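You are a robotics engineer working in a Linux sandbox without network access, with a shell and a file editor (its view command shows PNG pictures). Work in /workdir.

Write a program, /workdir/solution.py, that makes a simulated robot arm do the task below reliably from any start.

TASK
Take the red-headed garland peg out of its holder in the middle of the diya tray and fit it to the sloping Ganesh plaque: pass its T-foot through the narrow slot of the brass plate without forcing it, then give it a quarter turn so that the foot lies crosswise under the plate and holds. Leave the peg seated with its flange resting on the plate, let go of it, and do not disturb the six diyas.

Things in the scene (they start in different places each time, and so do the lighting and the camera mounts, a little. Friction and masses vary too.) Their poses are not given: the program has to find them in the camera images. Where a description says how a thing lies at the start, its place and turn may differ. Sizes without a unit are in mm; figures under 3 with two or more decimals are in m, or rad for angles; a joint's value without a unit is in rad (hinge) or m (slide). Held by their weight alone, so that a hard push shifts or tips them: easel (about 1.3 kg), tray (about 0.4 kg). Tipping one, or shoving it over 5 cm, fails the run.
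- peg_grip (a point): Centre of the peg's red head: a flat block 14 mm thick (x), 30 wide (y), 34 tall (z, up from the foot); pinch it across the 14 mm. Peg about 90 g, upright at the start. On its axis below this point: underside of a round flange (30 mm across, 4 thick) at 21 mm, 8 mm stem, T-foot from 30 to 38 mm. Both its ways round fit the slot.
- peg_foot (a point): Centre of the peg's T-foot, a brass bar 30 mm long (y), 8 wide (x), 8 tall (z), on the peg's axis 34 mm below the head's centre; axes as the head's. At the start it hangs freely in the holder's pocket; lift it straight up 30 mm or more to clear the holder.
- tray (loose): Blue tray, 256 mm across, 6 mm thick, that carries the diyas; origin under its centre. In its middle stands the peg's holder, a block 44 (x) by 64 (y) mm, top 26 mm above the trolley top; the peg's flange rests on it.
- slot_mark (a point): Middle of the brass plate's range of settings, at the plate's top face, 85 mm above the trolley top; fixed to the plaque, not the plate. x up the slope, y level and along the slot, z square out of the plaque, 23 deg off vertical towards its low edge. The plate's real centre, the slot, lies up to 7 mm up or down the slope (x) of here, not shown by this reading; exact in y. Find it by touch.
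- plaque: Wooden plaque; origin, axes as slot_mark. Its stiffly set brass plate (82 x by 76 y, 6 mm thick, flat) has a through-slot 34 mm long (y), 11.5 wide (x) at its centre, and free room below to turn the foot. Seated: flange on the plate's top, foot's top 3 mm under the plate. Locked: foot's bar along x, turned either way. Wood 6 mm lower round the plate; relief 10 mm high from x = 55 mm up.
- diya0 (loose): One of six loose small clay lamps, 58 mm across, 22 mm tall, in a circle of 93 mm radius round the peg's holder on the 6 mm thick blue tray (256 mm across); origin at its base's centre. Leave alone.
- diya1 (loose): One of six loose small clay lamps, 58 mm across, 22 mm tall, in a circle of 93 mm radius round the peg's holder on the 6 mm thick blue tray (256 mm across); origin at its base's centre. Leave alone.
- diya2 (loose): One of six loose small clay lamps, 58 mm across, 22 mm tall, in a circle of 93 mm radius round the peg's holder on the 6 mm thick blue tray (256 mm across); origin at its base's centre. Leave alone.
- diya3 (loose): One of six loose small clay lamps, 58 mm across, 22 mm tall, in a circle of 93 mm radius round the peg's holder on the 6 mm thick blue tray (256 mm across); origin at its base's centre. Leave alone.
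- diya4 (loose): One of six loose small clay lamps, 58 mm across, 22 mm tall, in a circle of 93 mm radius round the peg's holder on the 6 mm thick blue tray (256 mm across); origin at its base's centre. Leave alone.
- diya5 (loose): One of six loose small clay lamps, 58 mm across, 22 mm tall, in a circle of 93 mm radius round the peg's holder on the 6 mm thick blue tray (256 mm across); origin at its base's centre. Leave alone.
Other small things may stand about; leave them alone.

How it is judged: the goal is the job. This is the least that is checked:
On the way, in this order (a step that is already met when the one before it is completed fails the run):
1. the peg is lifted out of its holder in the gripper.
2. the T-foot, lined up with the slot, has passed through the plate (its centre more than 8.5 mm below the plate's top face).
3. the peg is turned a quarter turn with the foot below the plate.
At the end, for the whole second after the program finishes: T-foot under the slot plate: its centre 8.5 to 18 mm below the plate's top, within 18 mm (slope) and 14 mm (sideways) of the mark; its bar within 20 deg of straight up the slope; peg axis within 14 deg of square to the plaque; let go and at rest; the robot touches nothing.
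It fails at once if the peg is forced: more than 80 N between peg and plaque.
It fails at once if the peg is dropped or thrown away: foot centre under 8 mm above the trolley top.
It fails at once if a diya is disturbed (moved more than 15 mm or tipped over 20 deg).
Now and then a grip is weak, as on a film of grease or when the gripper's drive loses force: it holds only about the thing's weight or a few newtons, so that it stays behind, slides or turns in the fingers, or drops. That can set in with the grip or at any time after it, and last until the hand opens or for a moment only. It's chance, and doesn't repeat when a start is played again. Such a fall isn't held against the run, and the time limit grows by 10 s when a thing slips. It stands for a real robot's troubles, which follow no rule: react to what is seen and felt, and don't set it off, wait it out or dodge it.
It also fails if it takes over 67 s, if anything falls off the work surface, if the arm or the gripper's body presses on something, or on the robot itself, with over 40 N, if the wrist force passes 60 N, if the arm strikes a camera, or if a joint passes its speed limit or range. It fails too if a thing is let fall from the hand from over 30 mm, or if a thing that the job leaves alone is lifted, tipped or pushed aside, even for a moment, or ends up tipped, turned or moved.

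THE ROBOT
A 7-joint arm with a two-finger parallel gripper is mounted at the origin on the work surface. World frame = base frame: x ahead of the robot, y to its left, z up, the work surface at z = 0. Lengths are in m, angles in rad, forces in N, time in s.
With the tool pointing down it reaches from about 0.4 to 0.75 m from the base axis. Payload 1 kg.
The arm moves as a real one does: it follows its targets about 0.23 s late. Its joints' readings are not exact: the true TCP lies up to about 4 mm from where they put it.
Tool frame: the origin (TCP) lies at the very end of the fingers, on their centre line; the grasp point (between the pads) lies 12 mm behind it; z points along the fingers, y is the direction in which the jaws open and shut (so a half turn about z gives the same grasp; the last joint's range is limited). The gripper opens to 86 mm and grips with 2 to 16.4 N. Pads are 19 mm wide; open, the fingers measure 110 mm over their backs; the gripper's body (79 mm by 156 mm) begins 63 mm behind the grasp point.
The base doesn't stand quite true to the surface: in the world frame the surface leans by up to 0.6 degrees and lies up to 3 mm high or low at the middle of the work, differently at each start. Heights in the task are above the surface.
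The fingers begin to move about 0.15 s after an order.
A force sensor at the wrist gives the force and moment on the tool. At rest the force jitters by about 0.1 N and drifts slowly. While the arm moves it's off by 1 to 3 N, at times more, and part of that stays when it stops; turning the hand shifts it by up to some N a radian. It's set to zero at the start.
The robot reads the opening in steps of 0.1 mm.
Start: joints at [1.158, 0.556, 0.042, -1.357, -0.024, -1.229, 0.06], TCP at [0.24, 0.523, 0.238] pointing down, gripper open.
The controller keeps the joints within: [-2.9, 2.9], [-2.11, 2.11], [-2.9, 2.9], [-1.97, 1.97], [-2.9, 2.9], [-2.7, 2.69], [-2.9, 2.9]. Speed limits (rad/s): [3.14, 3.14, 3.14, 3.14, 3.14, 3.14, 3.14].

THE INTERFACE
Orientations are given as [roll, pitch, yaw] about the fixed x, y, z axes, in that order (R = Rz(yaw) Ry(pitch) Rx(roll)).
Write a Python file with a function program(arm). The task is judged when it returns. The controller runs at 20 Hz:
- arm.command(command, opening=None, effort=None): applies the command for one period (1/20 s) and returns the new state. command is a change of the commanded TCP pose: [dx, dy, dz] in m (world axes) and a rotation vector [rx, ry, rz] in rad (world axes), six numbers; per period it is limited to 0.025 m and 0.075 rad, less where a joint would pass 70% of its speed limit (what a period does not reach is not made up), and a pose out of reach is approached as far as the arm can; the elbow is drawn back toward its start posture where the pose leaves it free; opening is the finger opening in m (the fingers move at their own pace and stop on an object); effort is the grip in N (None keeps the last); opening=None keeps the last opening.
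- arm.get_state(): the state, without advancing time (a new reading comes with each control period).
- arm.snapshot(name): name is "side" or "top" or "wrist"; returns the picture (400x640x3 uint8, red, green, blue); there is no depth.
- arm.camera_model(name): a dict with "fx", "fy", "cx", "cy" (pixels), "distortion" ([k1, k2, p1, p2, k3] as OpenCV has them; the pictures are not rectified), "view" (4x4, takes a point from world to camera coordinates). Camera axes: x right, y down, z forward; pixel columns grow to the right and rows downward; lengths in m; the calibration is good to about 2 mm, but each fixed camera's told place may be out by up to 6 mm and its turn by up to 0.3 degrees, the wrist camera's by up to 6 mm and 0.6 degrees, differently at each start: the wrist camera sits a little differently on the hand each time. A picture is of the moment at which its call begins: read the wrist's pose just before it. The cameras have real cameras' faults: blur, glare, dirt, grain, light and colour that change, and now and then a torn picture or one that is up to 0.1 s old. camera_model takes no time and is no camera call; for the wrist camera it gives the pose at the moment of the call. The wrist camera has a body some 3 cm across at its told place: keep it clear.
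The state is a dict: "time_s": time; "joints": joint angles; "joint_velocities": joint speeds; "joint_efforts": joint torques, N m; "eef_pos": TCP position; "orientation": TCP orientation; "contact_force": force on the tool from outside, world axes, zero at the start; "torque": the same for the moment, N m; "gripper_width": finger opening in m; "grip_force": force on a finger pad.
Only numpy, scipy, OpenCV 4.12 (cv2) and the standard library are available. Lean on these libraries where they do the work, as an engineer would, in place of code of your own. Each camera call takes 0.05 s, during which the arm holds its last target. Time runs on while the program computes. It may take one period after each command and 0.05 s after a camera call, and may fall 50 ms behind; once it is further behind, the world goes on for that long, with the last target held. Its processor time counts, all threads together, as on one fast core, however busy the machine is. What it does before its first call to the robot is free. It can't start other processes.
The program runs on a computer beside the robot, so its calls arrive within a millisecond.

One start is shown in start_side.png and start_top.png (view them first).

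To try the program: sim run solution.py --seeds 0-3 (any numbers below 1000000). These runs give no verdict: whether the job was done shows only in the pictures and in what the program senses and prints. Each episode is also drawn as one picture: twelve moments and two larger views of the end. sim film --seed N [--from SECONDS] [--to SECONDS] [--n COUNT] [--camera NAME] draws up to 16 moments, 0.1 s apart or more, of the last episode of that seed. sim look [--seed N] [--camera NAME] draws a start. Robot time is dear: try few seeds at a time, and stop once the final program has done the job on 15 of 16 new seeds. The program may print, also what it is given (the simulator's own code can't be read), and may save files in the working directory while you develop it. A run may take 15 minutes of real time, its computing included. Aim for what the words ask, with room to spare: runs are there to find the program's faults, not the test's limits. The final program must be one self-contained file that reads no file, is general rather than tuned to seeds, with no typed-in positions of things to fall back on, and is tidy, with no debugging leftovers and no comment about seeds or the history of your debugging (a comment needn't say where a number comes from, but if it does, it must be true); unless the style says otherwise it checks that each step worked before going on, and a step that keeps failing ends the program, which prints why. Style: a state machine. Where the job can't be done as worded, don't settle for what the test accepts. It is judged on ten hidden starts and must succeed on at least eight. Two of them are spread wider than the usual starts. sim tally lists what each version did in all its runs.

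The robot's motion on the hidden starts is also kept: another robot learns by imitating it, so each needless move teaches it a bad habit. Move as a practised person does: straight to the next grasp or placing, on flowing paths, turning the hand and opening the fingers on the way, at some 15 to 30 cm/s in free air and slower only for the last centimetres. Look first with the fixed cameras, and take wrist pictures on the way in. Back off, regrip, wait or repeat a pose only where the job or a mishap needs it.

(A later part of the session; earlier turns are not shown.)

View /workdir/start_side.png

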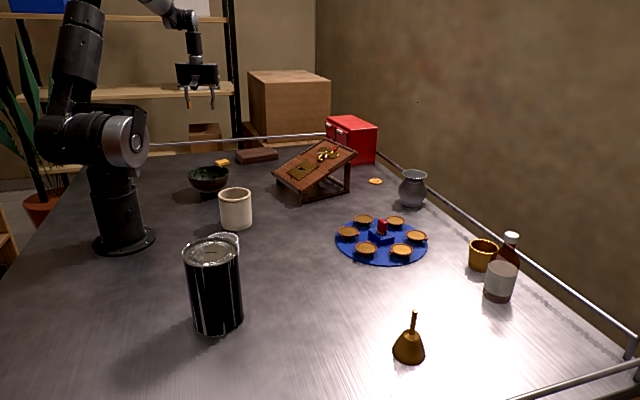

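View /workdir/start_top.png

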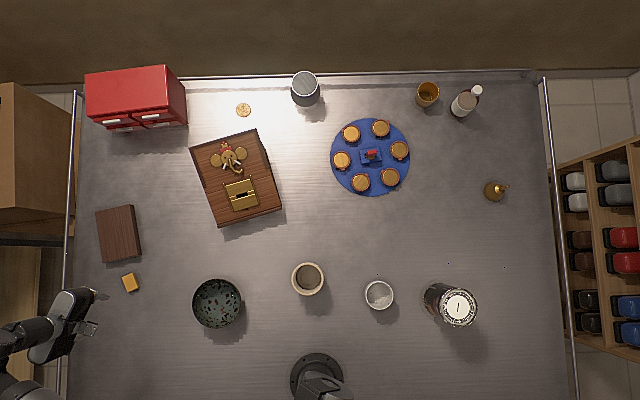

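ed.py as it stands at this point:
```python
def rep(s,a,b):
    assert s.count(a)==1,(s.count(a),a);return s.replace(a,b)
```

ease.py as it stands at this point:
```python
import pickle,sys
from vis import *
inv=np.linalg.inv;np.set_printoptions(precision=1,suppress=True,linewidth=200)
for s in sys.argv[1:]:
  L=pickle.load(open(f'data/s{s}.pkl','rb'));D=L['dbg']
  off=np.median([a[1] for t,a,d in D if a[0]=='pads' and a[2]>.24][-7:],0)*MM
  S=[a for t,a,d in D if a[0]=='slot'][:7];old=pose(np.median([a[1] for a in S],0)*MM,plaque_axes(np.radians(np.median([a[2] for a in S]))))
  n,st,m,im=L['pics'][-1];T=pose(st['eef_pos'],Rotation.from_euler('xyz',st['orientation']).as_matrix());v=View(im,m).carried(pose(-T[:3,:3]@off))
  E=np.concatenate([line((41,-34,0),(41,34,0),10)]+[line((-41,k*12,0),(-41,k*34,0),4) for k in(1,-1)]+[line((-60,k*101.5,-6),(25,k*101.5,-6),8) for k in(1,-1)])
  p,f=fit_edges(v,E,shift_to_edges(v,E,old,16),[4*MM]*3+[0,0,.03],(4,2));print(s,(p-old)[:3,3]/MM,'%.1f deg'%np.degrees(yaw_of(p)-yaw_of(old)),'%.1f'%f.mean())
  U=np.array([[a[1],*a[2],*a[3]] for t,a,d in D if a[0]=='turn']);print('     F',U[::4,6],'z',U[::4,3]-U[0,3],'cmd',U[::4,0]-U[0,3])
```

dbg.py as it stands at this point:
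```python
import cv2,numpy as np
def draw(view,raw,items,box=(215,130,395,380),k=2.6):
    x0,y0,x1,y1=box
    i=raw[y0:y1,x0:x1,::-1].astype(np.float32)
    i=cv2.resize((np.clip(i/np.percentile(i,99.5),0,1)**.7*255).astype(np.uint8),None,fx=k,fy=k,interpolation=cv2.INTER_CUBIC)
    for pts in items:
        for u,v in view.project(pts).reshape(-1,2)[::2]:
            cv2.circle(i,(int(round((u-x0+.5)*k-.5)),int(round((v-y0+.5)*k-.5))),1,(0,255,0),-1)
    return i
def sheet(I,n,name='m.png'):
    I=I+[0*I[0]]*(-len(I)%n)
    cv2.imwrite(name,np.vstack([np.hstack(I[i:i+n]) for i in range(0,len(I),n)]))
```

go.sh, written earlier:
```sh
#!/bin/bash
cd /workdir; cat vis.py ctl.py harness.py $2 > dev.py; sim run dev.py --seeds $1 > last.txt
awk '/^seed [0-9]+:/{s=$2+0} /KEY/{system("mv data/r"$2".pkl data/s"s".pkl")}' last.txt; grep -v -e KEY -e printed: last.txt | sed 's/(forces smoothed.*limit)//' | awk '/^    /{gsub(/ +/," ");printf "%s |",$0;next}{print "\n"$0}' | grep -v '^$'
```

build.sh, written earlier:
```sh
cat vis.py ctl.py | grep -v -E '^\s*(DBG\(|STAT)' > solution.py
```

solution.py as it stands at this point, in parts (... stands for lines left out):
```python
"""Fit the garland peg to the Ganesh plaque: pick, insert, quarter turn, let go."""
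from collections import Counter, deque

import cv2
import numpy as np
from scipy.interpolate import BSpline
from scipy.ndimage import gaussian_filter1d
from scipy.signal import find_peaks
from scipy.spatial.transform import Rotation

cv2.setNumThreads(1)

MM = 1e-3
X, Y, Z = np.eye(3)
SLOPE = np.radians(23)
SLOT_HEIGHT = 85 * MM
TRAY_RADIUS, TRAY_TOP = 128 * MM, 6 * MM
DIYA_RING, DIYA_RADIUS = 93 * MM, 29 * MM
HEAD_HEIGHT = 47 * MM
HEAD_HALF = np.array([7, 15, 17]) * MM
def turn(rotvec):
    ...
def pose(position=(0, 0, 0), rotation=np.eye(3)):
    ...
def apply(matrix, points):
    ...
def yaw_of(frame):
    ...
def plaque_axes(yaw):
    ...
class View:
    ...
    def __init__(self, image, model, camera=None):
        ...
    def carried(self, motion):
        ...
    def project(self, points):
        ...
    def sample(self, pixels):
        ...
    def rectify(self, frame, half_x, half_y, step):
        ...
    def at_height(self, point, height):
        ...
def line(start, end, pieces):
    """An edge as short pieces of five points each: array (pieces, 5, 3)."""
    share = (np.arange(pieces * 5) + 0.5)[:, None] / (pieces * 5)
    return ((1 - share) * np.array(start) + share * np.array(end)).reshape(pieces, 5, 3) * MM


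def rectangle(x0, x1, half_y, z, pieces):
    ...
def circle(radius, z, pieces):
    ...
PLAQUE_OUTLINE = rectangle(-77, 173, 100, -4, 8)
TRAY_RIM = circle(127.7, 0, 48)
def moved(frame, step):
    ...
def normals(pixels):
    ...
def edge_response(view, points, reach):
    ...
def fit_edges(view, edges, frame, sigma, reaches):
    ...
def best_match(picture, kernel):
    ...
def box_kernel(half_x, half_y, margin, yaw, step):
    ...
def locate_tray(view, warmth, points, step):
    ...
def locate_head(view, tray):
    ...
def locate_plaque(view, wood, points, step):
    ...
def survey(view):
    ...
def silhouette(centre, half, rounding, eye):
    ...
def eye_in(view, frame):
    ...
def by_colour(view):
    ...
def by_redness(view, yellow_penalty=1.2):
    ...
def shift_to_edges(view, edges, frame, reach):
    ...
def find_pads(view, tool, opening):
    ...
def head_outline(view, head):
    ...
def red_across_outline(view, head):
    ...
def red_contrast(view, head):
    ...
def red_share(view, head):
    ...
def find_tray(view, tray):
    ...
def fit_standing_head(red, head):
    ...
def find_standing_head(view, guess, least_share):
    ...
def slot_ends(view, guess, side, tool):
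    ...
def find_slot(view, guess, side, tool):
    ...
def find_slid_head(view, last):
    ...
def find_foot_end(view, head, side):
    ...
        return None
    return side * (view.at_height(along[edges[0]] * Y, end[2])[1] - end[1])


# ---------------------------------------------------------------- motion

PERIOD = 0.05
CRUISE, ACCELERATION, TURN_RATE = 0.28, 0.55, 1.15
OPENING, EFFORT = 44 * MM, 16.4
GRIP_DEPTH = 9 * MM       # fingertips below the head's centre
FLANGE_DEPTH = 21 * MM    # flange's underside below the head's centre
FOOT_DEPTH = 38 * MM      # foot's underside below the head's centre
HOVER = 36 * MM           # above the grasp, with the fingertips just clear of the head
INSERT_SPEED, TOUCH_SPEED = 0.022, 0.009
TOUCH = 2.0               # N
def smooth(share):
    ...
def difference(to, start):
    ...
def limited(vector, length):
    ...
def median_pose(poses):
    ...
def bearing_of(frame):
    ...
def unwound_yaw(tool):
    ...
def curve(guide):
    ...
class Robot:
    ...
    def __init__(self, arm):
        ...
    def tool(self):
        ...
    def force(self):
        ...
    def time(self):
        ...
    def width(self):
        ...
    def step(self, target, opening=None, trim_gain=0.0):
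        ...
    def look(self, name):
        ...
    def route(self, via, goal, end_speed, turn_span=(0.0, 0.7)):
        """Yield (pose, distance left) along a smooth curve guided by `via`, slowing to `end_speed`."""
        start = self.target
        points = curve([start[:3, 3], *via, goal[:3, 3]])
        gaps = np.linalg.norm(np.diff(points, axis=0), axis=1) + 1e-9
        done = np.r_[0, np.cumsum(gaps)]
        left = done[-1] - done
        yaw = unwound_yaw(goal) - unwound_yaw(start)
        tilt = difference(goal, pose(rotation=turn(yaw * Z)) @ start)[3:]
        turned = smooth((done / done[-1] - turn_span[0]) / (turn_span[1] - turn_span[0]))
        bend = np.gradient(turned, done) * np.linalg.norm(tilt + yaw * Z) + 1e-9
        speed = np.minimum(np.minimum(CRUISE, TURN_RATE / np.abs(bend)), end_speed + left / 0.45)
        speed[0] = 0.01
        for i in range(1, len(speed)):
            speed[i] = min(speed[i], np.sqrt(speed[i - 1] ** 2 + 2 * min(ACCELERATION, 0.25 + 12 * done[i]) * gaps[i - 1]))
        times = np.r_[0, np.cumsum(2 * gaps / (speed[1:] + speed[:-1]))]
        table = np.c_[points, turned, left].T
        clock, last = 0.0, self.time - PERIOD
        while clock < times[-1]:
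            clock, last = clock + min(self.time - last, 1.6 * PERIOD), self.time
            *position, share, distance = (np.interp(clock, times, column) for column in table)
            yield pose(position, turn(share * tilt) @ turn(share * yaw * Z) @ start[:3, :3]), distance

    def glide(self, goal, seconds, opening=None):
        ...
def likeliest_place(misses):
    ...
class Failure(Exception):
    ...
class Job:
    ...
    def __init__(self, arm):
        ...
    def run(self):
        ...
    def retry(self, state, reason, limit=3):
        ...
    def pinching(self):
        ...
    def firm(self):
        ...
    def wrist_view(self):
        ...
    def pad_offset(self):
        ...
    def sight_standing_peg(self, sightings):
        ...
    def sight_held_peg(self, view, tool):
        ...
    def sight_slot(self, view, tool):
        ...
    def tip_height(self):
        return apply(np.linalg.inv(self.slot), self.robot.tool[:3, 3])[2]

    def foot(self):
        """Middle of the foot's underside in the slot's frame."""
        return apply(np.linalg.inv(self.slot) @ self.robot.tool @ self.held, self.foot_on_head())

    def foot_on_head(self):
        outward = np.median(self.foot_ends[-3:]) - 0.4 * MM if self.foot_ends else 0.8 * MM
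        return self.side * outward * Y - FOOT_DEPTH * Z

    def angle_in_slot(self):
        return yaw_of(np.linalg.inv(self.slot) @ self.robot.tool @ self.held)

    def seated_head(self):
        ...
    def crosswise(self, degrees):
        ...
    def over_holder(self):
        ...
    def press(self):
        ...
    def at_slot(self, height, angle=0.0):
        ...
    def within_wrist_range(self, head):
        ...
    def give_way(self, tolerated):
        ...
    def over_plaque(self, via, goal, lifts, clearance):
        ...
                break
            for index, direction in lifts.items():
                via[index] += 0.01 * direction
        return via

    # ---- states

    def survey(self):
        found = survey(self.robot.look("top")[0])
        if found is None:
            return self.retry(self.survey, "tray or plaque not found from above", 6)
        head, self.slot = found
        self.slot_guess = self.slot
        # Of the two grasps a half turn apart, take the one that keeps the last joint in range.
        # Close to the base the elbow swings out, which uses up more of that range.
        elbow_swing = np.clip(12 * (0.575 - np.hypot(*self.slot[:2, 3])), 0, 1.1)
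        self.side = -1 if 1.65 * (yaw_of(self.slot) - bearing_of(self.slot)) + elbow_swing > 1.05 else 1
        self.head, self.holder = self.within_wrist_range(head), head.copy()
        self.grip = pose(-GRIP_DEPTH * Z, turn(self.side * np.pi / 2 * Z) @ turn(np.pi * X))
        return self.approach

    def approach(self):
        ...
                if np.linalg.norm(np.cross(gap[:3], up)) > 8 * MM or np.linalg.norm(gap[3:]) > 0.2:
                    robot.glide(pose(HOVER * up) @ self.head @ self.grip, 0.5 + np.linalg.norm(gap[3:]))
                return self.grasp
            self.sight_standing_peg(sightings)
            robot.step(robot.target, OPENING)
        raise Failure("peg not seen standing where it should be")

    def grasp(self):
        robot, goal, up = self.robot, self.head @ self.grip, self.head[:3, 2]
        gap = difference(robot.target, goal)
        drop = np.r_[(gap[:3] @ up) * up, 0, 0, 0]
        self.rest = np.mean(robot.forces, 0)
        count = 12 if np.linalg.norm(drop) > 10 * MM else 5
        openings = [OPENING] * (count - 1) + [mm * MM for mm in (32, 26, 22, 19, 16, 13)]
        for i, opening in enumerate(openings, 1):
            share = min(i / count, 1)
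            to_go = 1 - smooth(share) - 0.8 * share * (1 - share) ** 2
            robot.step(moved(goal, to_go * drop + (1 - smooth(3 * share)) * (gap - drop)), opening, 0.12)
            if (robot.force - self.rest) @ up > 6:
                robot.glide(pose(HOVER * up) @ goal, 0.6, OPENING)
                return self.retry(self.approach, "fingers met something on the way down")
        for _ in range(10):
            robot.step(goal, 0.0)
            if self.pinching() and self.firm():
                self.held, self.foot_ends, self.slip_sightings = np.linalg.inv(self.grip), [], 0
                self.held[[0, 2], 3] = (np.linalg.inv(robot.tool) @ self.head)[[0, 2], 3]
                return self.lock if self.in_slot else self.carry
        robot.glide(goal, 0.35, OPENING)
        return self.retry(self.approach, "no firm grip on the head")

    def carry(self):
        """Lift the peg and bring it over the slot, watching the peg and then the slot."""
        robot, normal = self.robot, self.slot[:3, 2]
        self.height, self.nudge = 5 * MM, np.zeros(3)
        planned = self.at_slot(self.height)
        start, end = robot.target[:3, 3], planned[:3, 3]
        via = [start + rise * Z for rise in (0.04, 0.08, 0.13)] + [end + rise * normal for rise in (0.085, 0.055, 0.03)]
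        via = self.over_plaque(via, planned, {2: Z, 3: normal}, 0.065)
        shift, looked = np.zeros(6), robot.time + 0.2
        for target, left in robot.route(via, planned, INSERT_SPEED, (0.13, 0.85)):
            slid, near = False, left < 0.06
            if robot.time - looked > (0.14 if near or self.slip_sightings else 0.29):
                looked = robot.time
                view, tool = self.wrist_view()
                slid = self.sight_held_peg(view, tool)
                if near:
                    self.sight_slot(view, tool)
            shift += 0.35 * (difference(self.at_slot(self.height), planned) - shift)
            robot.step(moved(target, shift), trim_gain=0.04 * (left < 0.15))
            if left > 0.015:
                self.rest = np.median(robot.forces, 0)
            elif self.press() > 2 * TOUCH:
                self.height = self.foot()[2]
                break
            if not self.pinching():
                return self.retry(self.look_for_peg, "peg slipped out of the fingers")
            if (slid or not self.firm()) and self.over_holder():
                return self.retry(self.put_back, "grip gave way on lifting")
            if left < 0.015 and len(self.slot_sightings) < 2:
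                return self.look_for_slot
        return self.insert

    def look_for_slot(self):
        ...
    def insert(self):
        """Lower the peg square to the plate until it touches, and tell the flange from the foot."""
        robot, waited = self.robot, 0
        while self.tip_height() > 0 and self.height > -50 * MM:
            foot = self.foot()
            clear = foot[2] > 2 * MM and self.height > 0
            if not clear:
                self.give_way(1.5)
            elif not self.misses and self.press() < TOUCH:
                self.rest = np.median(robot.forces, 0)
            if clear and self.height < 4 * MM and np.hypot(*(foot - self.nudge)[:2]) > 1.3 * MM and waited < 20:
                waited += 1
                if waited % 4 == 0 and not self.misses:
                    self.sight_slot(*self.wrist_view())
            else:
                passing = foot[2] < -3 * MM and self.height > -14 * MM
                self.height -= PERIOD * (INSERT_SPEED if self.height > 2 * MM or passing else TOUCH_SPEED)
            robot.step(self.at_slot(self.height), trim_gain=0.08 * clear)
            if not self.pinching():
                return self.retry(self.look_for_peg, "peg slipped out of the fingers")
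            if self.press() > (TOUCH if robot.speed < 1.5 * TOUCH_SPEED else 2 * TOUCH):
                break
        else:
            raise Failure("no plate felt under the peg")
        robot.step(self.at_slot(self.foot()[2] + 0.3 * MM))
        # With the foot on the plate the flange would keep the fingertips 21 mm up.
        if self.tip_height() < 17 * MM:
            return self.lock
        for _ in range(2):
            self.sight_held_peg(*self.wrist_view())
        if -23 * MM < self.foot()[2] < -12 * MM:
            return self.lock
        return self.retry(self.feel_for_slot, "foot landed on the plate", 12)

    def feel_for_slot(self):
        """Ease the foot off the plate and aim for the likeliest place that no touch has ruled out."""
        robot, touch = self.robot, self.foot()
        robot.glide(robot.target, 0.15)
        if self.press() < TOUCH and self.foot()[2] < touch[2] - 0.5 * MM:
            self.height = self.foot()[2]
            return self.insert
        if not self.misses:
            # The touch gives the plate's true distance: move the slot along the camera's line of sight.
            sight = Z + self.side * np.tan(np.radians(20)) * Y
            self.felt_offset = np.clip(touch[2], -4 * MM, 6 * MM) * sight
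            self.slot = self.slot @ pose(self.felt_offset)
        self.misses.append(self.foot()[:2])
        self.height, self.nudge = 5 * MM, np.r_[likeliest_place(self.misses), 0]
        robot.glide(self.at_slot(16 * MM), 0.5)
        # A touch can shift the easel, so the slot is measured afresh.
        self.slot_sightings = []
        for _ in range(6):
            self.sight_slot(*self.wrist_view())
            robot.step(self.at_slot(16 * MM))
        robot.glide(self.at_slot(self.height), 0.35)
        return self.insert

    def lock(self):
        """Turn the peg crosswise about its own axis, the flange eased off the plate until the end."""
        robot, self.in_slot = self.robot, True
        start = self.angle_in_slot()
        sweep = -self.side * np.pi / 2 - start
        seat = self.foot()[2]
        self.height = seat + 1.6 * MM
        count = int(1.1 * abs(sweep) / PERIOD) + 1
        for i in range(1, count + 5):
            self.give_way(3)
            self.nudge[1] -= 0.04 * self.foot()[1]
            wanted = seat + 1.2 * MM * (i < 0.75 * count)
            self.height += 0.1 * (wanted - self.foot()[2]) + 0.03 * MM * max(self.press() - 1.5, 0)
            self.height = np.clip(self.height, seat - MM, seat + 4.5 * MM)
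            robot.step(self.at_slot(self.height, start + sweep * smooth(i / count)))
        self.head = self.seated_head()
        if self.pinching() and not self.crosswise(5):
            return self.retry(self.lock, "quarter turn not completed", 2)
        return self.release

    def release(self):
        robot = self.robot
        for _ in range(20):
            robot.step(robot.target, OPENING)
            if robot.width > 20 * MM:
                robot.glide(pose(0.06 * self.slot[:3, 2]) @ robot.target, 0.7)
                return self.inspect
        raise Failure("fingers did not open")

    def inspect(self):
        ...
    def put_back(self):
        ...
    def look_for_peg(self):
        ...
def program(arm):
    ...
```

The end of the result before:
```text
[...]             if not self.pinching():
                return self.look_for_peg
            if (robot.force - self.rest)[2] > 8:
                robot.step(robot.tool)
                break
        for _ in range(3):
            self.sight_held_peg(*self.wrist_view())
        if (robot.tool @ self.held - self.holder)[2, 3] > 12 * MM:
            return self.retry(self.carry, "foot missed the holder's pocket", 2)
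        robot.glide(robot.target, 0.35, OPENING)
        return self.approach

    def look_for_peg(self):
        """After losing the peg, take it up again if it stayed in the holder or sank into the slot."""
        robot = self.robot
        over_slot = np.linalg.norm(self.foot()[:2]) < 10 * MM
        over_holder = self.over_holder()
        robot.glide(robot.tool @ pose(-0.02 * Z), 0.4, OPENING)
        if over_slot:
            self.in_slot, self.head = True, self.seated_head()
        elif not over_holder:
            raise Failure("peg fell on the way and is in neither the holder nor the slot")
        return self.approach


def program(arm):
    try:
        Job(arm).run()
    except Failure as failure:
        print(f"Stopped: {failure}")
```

```bash
cd /workdir; python3 - <<'E'
from ed import rep
s=open('ctl.py').read()
s=rep(s,"self.height = seat + 1.6 * MM","self.height = seat + 0.9 * MM")
s=rep(s,"""            wanted = seat + 1.2 * MM * (i < 0.75 * count)
            self.height += 0.1 * (wanted - self.foot()[2]) + 0.03 * MM * max(self.press() - 1.5, 0)
""","""            lifted = max(self.foot()[2] - seat - 0.4 * MM, 0)
            self.height += 0.035 * MM * np.clip(self.press() - 1, 0, 3) - 0.1 * lifted
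""")
s=rep(s,"the flange eased off the plate until the end.","the flange barely touching so as not to drag the easel.")
s=rep(s,"elif not self.misses and self.press() < TOUCH:","elif not self.misses and self.press() < 2 * TOUCH:")
s=rep(s,"(TOUCH if robot.speed < 1.5 * TOUCH_SPEED else 2 * TOUCH)","(2 * TOUCH if clear or robot.speed > 1.5 * TOUCH_SPEED else TOUCH)")
s=rep(s,"            elif self.press() > 2 * TOUCH:\n                self.height","            elif self.press() > 3 * TOUCH:\n                self.height")
s=rep(s,"-4 * MM, 6 * MM)","-4 * MM, 15 * MM)")
s=rep(s,"    def foot_on_head(self):\n",'    def foot_on_head(self):\n        """Middle of the foot\'s underside in the head\'s frame, allowing for the pictures\' small bias."""\n')
s=rep(s,"            speed[i] = min(speed[i], np.sqrt(speed[i - 1] ** 2 + 2 * min(ACCELERATION, 0.25 + 12 * done[i]) * gaps[i - 1]))","            acceleration = min(ACCELERATION, 0.25 + 12 * done[i])\n            speed[i] = min(speed[i], np.sqrt(speed[i - 1] ** 2 + 2 * acceleration * gaps[i - 1]))")
s=rep(s,"0.13)] + [end + rise","0.13)]\n        via += [end + rise")
s=rep(s,"    def grasp(self):\n",'    def grasp(self):\n        """Come down round the head, pinch it, and check the width and force of the grip."""\n')
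s=rep(s,"    def release(self):\n",'    def release(self):\n        """Open the fingers and draw the hand back along the peg\'s axis."""\n')
s=rep(s,"    def survey(self):\n",'    def survey(self):\n        """Find the peg and the plaque from above and choose the grasp."""\n')
s=rep(s,"CRUISE, ACCELERATION, TURN_RATE = 0.28, 0.55, 1.15","CRUISE, ACCELERATION, TURN_RATE = 0.28, 0.55, 1.15  # m/s, m/s^2, rad/s")
open('ctl.py','w').write(s)
s=open('vis.py').read()
s=rep(s,'quarter turn, let go."""','''quarter turn, let go.

The overhead camera gives rough poses. The wrist camera, calibrated on the finger pads,
refines them on the way in. The force sensor tells when the peg is seated and guides the
search for the slot if the foot lands on the plate.
"""''')
s=rep(s,'"""An edge as short pieces of five points each: array (pieces, 5, 3)."""','"""An edge given in mm, as short pieces of five points each: array (pieces, 5, 3) in m."""')
open('vis.py','w').write(s)
E
bash build.sh; python3 -m pyflakes solution.py; awk 'length>120' solution.py; grep -n -i -E 'seed|DBG|STAT\b' solution.py; ./go.sh 35 | grep -v drawn; python3 ease.py 35
cat > fin.sh <<'E'
sim run solution.py --seeds $1 > fin.txt; cat fin.txt >> fin_all.txt
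grep -v -e printed: -e drawn fin.txt | sed 's/(forces smoothed.*limit)//' | awk '/^  /{gsub(/ +/," ");printf "%s |",$0;next}{printf "\n%s",$0}'
python3 - <<'P'
import cv2,re
from dbg import sheet
O=[]
for s,f in re.findall(r'seed (\d+) drawn, picture: (\S+)',open('fin.txt').read()):
    i=cv2.resize(cv2.imread(f)[675:],None,fx=.75,fy=.75,interpolation=cv2.INTER_AREA);cv2.putText(i,s,(5,40),0,.8,(255,255,255),2);O.append(i)
sheet(O,2)
P
E
bash fin.sh 1000-1007
```

View /workdir/m.png

```text
seed 35: ran (16.1 s)
  peaks : {'wrist_N': 9.95, 'joint_speed': 0.34}
 0.0 s survey | 0.0 s approach | 3.7 s grasp | 4.8 s carry | 8.8 s insert | 11.5 s lock | 13.4 s release | 14.4 s inspect | Peg seated, locked and let go. |
1 run
35 [-2.1 -0.8 -1.7] -0.2 deg 0.6
     F [5.7 7.8 9.1 7.6 6.1 5.2 4.3 2.1 1.2 0.4] z [ 0.  -0.  -0.1 -0.1 -0.1 -0.2 -0.2 -0.2 -0.2 -0.2] cmd [1.  1.4 1.9 2.3 2.7 3.1 3.5 3.9 4.  4. ]

seed 1000: ran (14.65 s, 0.05 s of it while the program computed) peaks : {'wrist_N': 2.19, 'joint_speed': 0.34} | 0.0 s survey | 0.0 s approach | 3.2 s grasp | 4.3 s carry | 7.5 s insert | 10.3 s lock | 12.2 s release | 13.2 s inspect | Peg seated, locked and let go. |
seed 1001: ran (15.3 s) peaks : {'wrist_N': 7.48, 'joint_speed': 0.33} | 0.0 s survey | 0.0 s approach | 4.2 s grasp | 5.2 s carry | 8.4 s insert | 10.9 s lock | 12.9 s release | 13.8 s inspect | Peg seated, locked and let go. |
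seed 1002: ran (14.05 s) peaks : {'wrist_N': 6.8, 'joint_speed': 0.49} | 0.0 s survey | 0.0 s approach | 3.3 s grasp | 4.3 s carry | 7.5 s insert | 9.7 s lock | 11.7 s release | 12.6 s inspect | Peg seated, locked and let go. |
seed 1003: ran (17.7 s) peaks : {'wrist_N': 8.42, 'joint_speed': 0.42} | 0.0 s survey | 0.0 s approach | 3.8 s grasp | 4.8 s carry | grip gave way on lifting | 5.1 s put_back | 5.8 s approach | 6.2 s grasp | 6.8 s carry | 10.3 s insert | 13.3 s lock | 15.3 s release | 16.2 s inspect | Peg seated, locked and let go. |
seed 1004: ran (15.9 s) peaks : {'wrist_N': 9.05, 'joint_speed': 0.38} | 0.0 s survey | 0.0 s approach | 3.9 s grasp | 4.9 s carry | 8.1 s insert | 11.6 s lock | 13.5 s release | 14.4 s inspect | Peg seated, locked and let go. |
seed 1005: ran (14.95 s) peaks : {'wrist_N': 8.51, 'joint_speed': 0.42} | 0.0 s survey | 0.0 s approach | 3.7 s grasp | 4.8 s carry | 7.7 s insert | 10.6 s lock | 12.6 s release | 13.5 s inspect | Peg seated, locked and let go. |
seed 1006: ran (15.3 s) peaks : {'wrist_N': 7.35, 'joint_speed': 0.32} | 0.0 s survey | 0.0 s approach | 3.0 s grasp | 4.1 s carry | 7.8 s insert | 10.9 s lock | 12.9 s release | 13.8 s inspect | Peg seated, locked and let go. |
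seed 1007: ran (13.3 s) peaks : {'wrist_N': 7.35, 'joint_speed': 0.28} | 0.0 s survey | 0.0 s approach | 2.5 s grasp | 3.5 s carry | 6.8 s insert | 8.9 s lock | 10.9 s release | 11.8 s inspect | Peg seated, locked and let go. |
8 run
```

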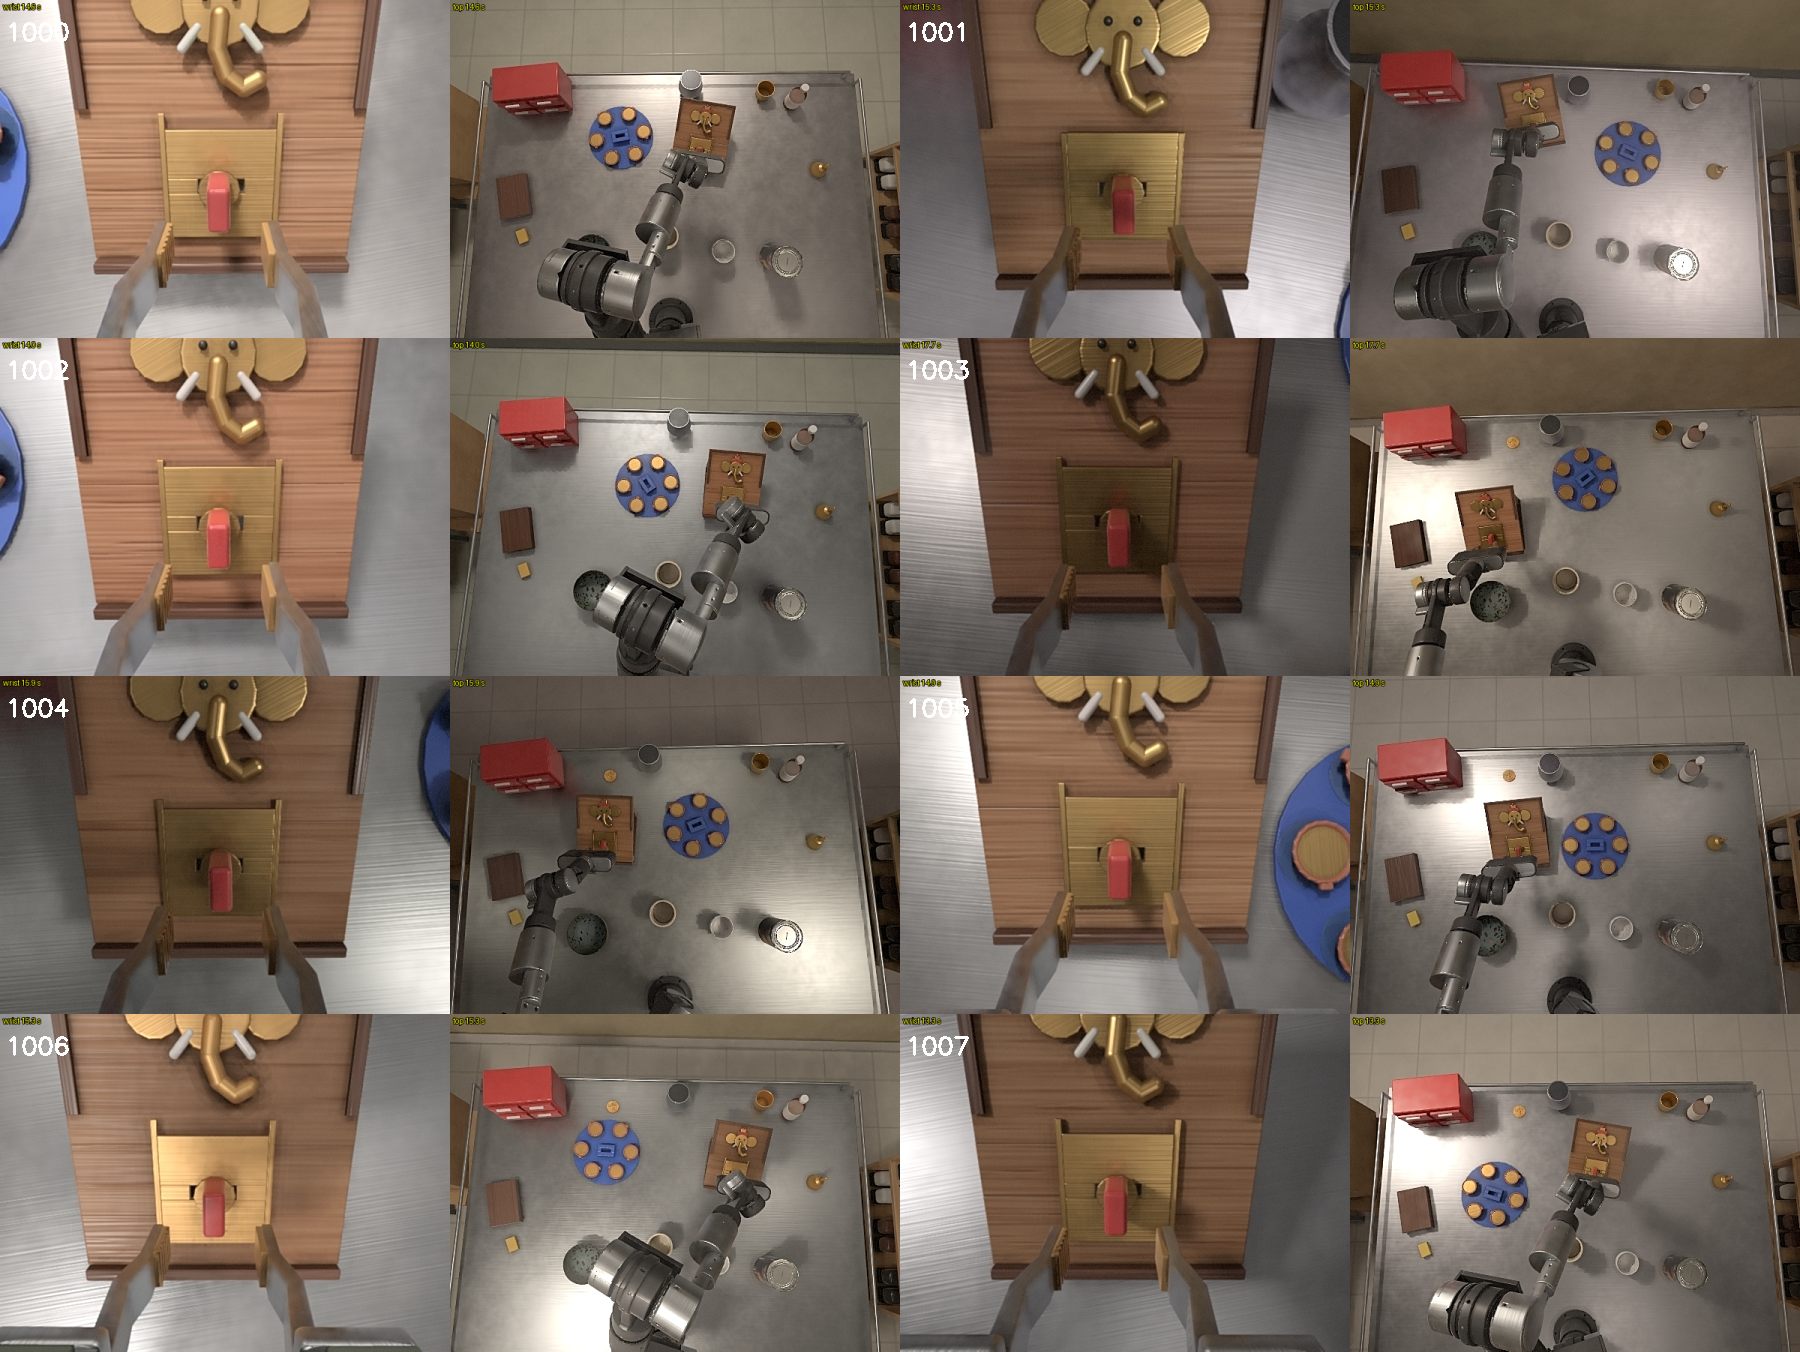

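```bash
cd /workdir; cat fin.sh; bash fin.sh 1008-1015
```

```text
sim run solution.py --seeds $1 > fin.txt; cat fin.txt >> fin_all.txt
grep -v -e printed: -e drawn fin.txt | sed 's/(forces smoothed.*limit)//' | awk '/^  /{gsub(/ +/," ");printf "%s |",$0;next}{printf "\n%s",$0}'
python3 - <<'P'
import cv2,re
from dbg import sheet
O=[]
for s,f in re.findall(r'seed (\d+) drawn, picture: (\S+)',open('fin.txt').read()):
    i=cv2.resize(cv2.imread(f)[675:],None,fx=.75,fy=.75,interpolation=cv2.INTER_AREA);cv2.putText(i,s,(5,40),0,.8,(255,255,255),2);O.append(i)
sheet(O,2)
P

seed 1008: ran (16.55 s) peaks : {'wrist_N': 7.66, 'joint_speed': 0.47} | 0.0 s survey | 0.0 s approach | 2.6 s grasp | 3.7 s carry | 6.9 s insert | foot landed on the plate | 8.8 s feel_for_slot | 10.4 s insert | 12.2 s lock | 14.2 s release | 15.1 s inspect | Peg seated, locked and let go. |
seed 1009: ran (24.65 s) peaks : {'wrist_N': 9.16, 'joint_speed': 0.4} | 0.0 s survey | 0.0 s approach | 4.1 s grasp | 5.2 s carry | grip gave way on lifting | 5.3 s put_back | 6.0 s approach | 6.3 s grasp | 7.0 s carry | grip gave way on lifting | 7.2 s put_back | 8.0 s approach | 8.3 s grasp | 9.0 s carry | 12.6 s insert | foot landed on the plate | 14.4 s feel_for_slot | 16.1 s insert | foot landed on the plate | 16.9 s feel_for_slot | 18.6 s insert | 20.3 s lock | 22.2 s release | 23.2 s inspect | Peg seated, locked and let go. |
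seed 1010: ran (14.7 s) peaks : {'wrist_N': 4.94, 'joint_speed': 0.35} | 0.0 s survey | 0.0 s approach | 2.9 s grasp | 4.0 s carry | 7.6 s insert | 10.3 s lock | 12.3 s release | 13.2 s inspect | Peg seated, locked and let go. |
seed 1011: ran (14.65 s) peaks : {'wrist_N': 6.88, 'joint_speed': 0.49} | 0.0 s survey | 0.0 s approach | 2.5 s grasp | 3.5 s carry | 7.3 s insert | 10.3 s lock | 12.2 s release | 13.2 s inspect | Peg seated, locked and let go. |
seed 1012: ran (14.75 s) peaks : {'wrist_N': 7.54, 'joint_speed': 0.33} | 0.0 s survey | 0.0 s approach | 3.6 s grasp | 4.7 s carry | 7.8 s insert | 10.4 s lock | 12.3 s release | 13.3 s inspect | Peg seated, locked and let go. |
seed 1013: ran (15.25 s) peaks : {'wrist_N': 5.89, 'joint_speed': 0.35} | 0.0 s survey | 0.0 s approach | 4.0 s grasp | 5.0 s carry | 8.5 s insert | 10.9 s lock | 12.8 s release | 13.8 s inspect | Peg seated, locked and let go. |
seed 1014: ran (13.95 s, 0.05 s of it while the program computed) peaks : {'wrist_N': 4.9, 'joint_speed': 0.35} | 0.0 s survey | 0.0 s approach | 3.0 s grasp | 4.0 s carry | 7.3 s insert | 9.6 s lock | 11.6 s release | 12.5 s inspect | Peg seated, locked and let go. |
seed 1015: ran (14.15 s) peaks : {'wrist_N': 7.18, 'joint_speed': 0.41} | 0.0 s survey | 0.0 s approach | 2.9 s grasp | 3.9 s carry | 7.3 s insert | 9.8 s lock | 11.8 s release | 12.7 s inspect | Peg seated, locked and let go. |
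8 run
```

View /workdir/m.png

```bash
cd /workdir; sim tally | tail -40; grep -n -i -e seed -e debug -e 'open(' -e pickle -e imwrite solution.py; wc -l solution.py; grep drawn fin.txt
```

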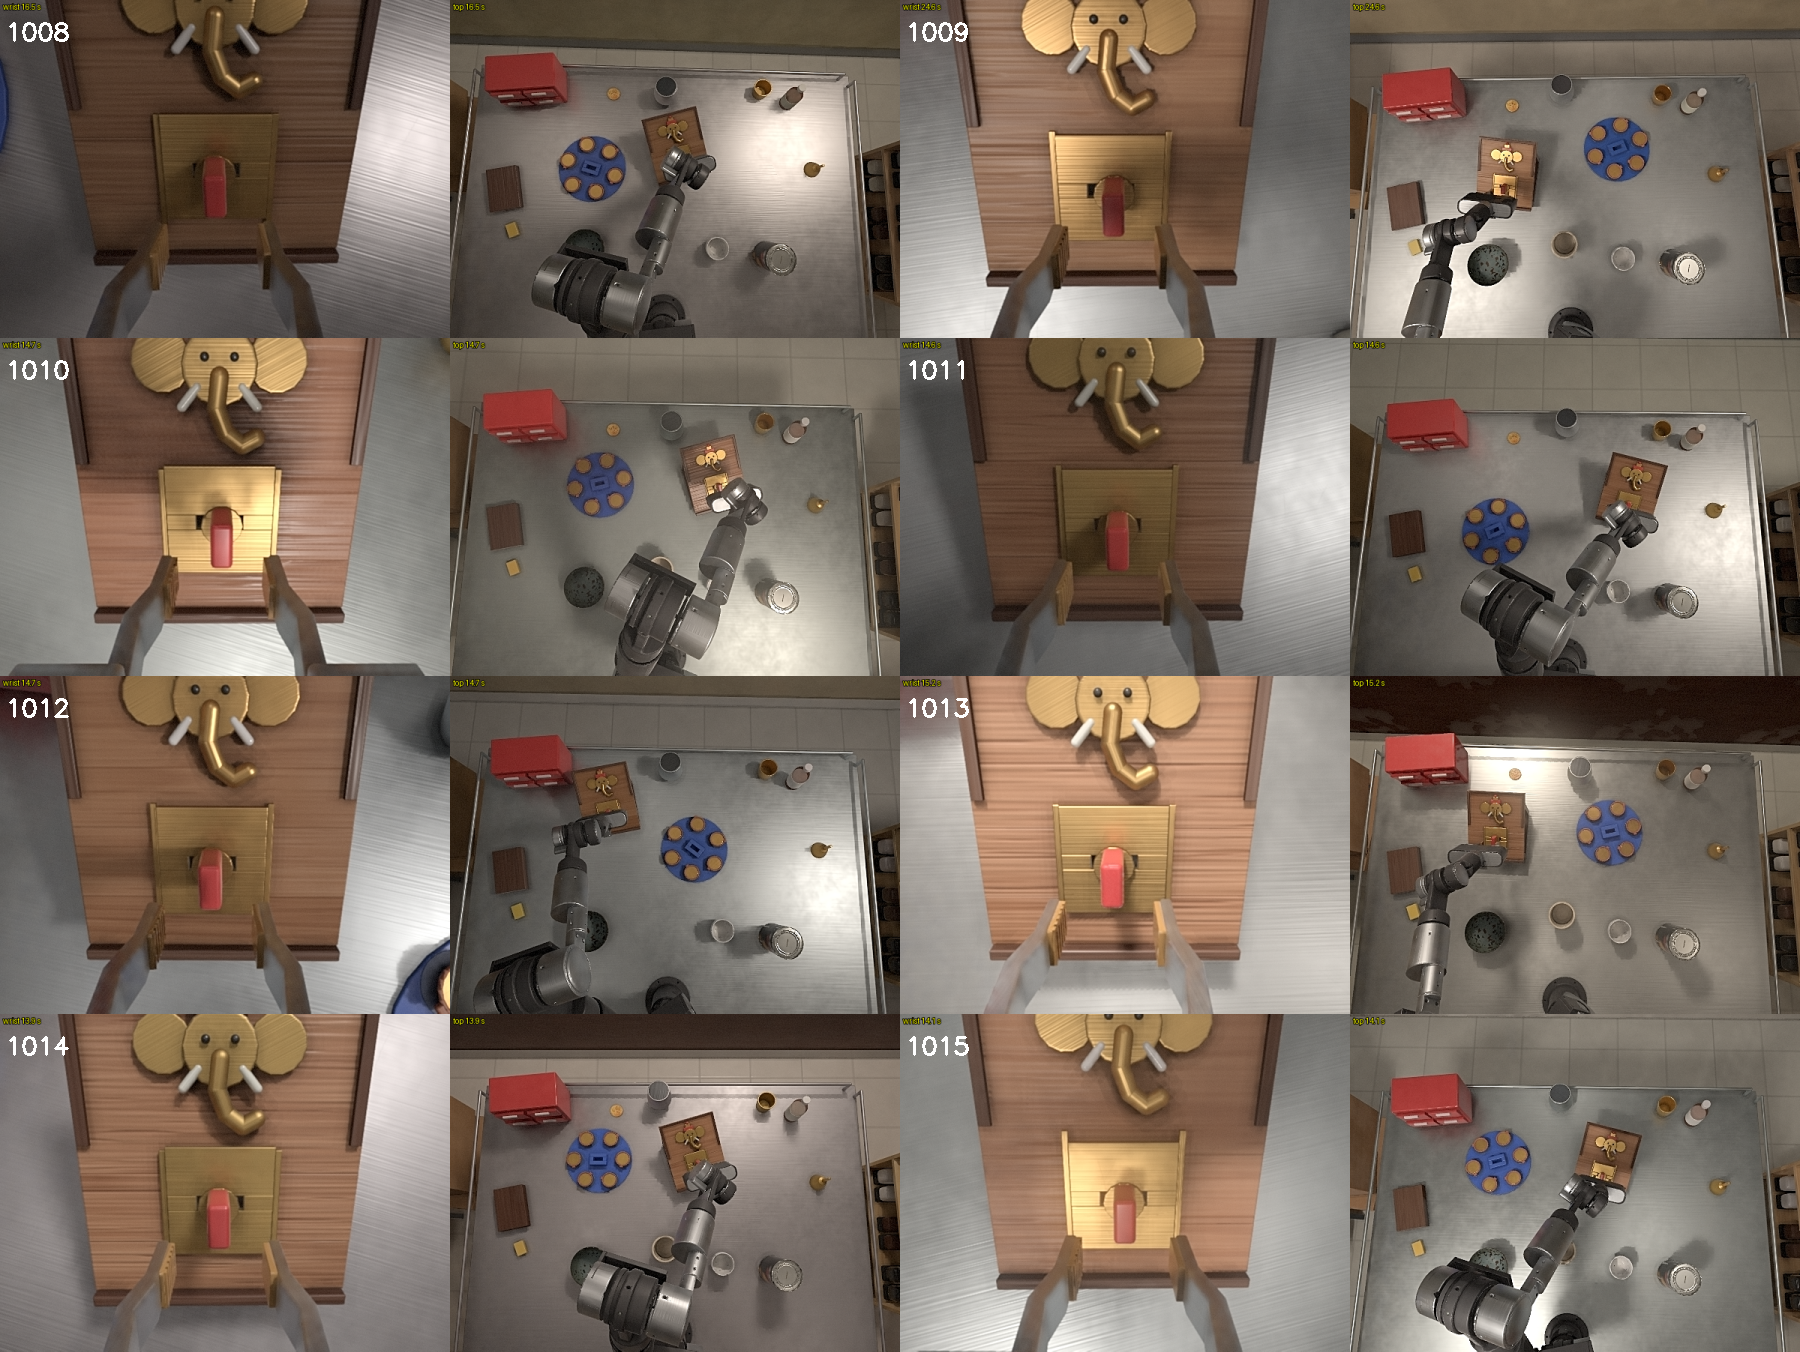

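```text
versions 1-9: 33 runs
version 10, dev.py: 1 runs, on seeds 239; peak wrist force 13 N, highest fall 0 mm, largest shift of a thing to be left alone 1 mm
version 11, dev.py: 1 runs, on seeds 239; peak wrist force 12 N, highest fall 22 mm, largest shift of a thing to be left alone 1 mm
version 12, dev.py: 1 runs, on seeds 33; peak wrist force 17 N, highest fall 0 mm, largest shift of a thing to be left alone 1 mm
version 13, dev.py: 1 runs, on seeds 293; peak wrist force 8 N, highest fall 2 mm, largest shift of a thing to be left alone 0 mm
version 14, dev.py: 1 runs, on seeds 35; peak wrist force 19 N, highest fall 0 mm, largest shift of a thing to be left alone 16 mm
version 15, dev.py: 1 runs, on seeds 239; peak wrist force 4 N, highest fall 0 mm, largest shift of a thing to be left alone 0 mm
version 16, dev.py: 1 runs, on seeds 33; peak wrist force 8 N, highest fall 0 mm, largest shift of a thing to be left alone 1 mm
version 17, dev.py: 1 runs, on seeds 35; peak wrist force 11 N, highest fall 0 mm, largest shift of a thing to be left alone 2 mm
version 18, dev.py: 1 runs, on seeds 239; peak wrist force 10 N, highest fall 0 mm, largest shift of a thing to be left alone 0 mm
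version 19, dev.py: 3 runs, on seeds 35,149,239; peak wrist force 10 N, highest fall 0 mm, largest shift of a thing to be left alone 0 mm
version 20, dev.py: 1 runs, on seeds 35; peak wrist force 10 N, highest fall 0 mm, largest shift of a thing to be left alone 0 mm
version 21, solution.py as it stands: 16 runs, on seeds 1000-1015; peak wrist force 9 N, highest fall 0 mm, largest shift of a thing to be left alone 5 mm
993 solution.py
seed 1008 drawn, picture: /workdir/pics/film_62_1008.png
seed 1009 drawn, picture: /workdir/pics/film_62_1009.png
seed 1010 drawn, picture: /workdir/pics/film_62_1010.png
seed 1011 drawn, picture: /workdir/pics/film_62_1011.png
seed 1012 drawn, picture: /workdir/pics/film_62_1012.png
seed 1013 drawn, picture: /workdir/pics/film_62_1013.png
seed 1014 drawn, picture: /workdir/pics/film_62_1014.png
seed 1015 drawn, picture: /workdir/pics/film_62_1015.png
```

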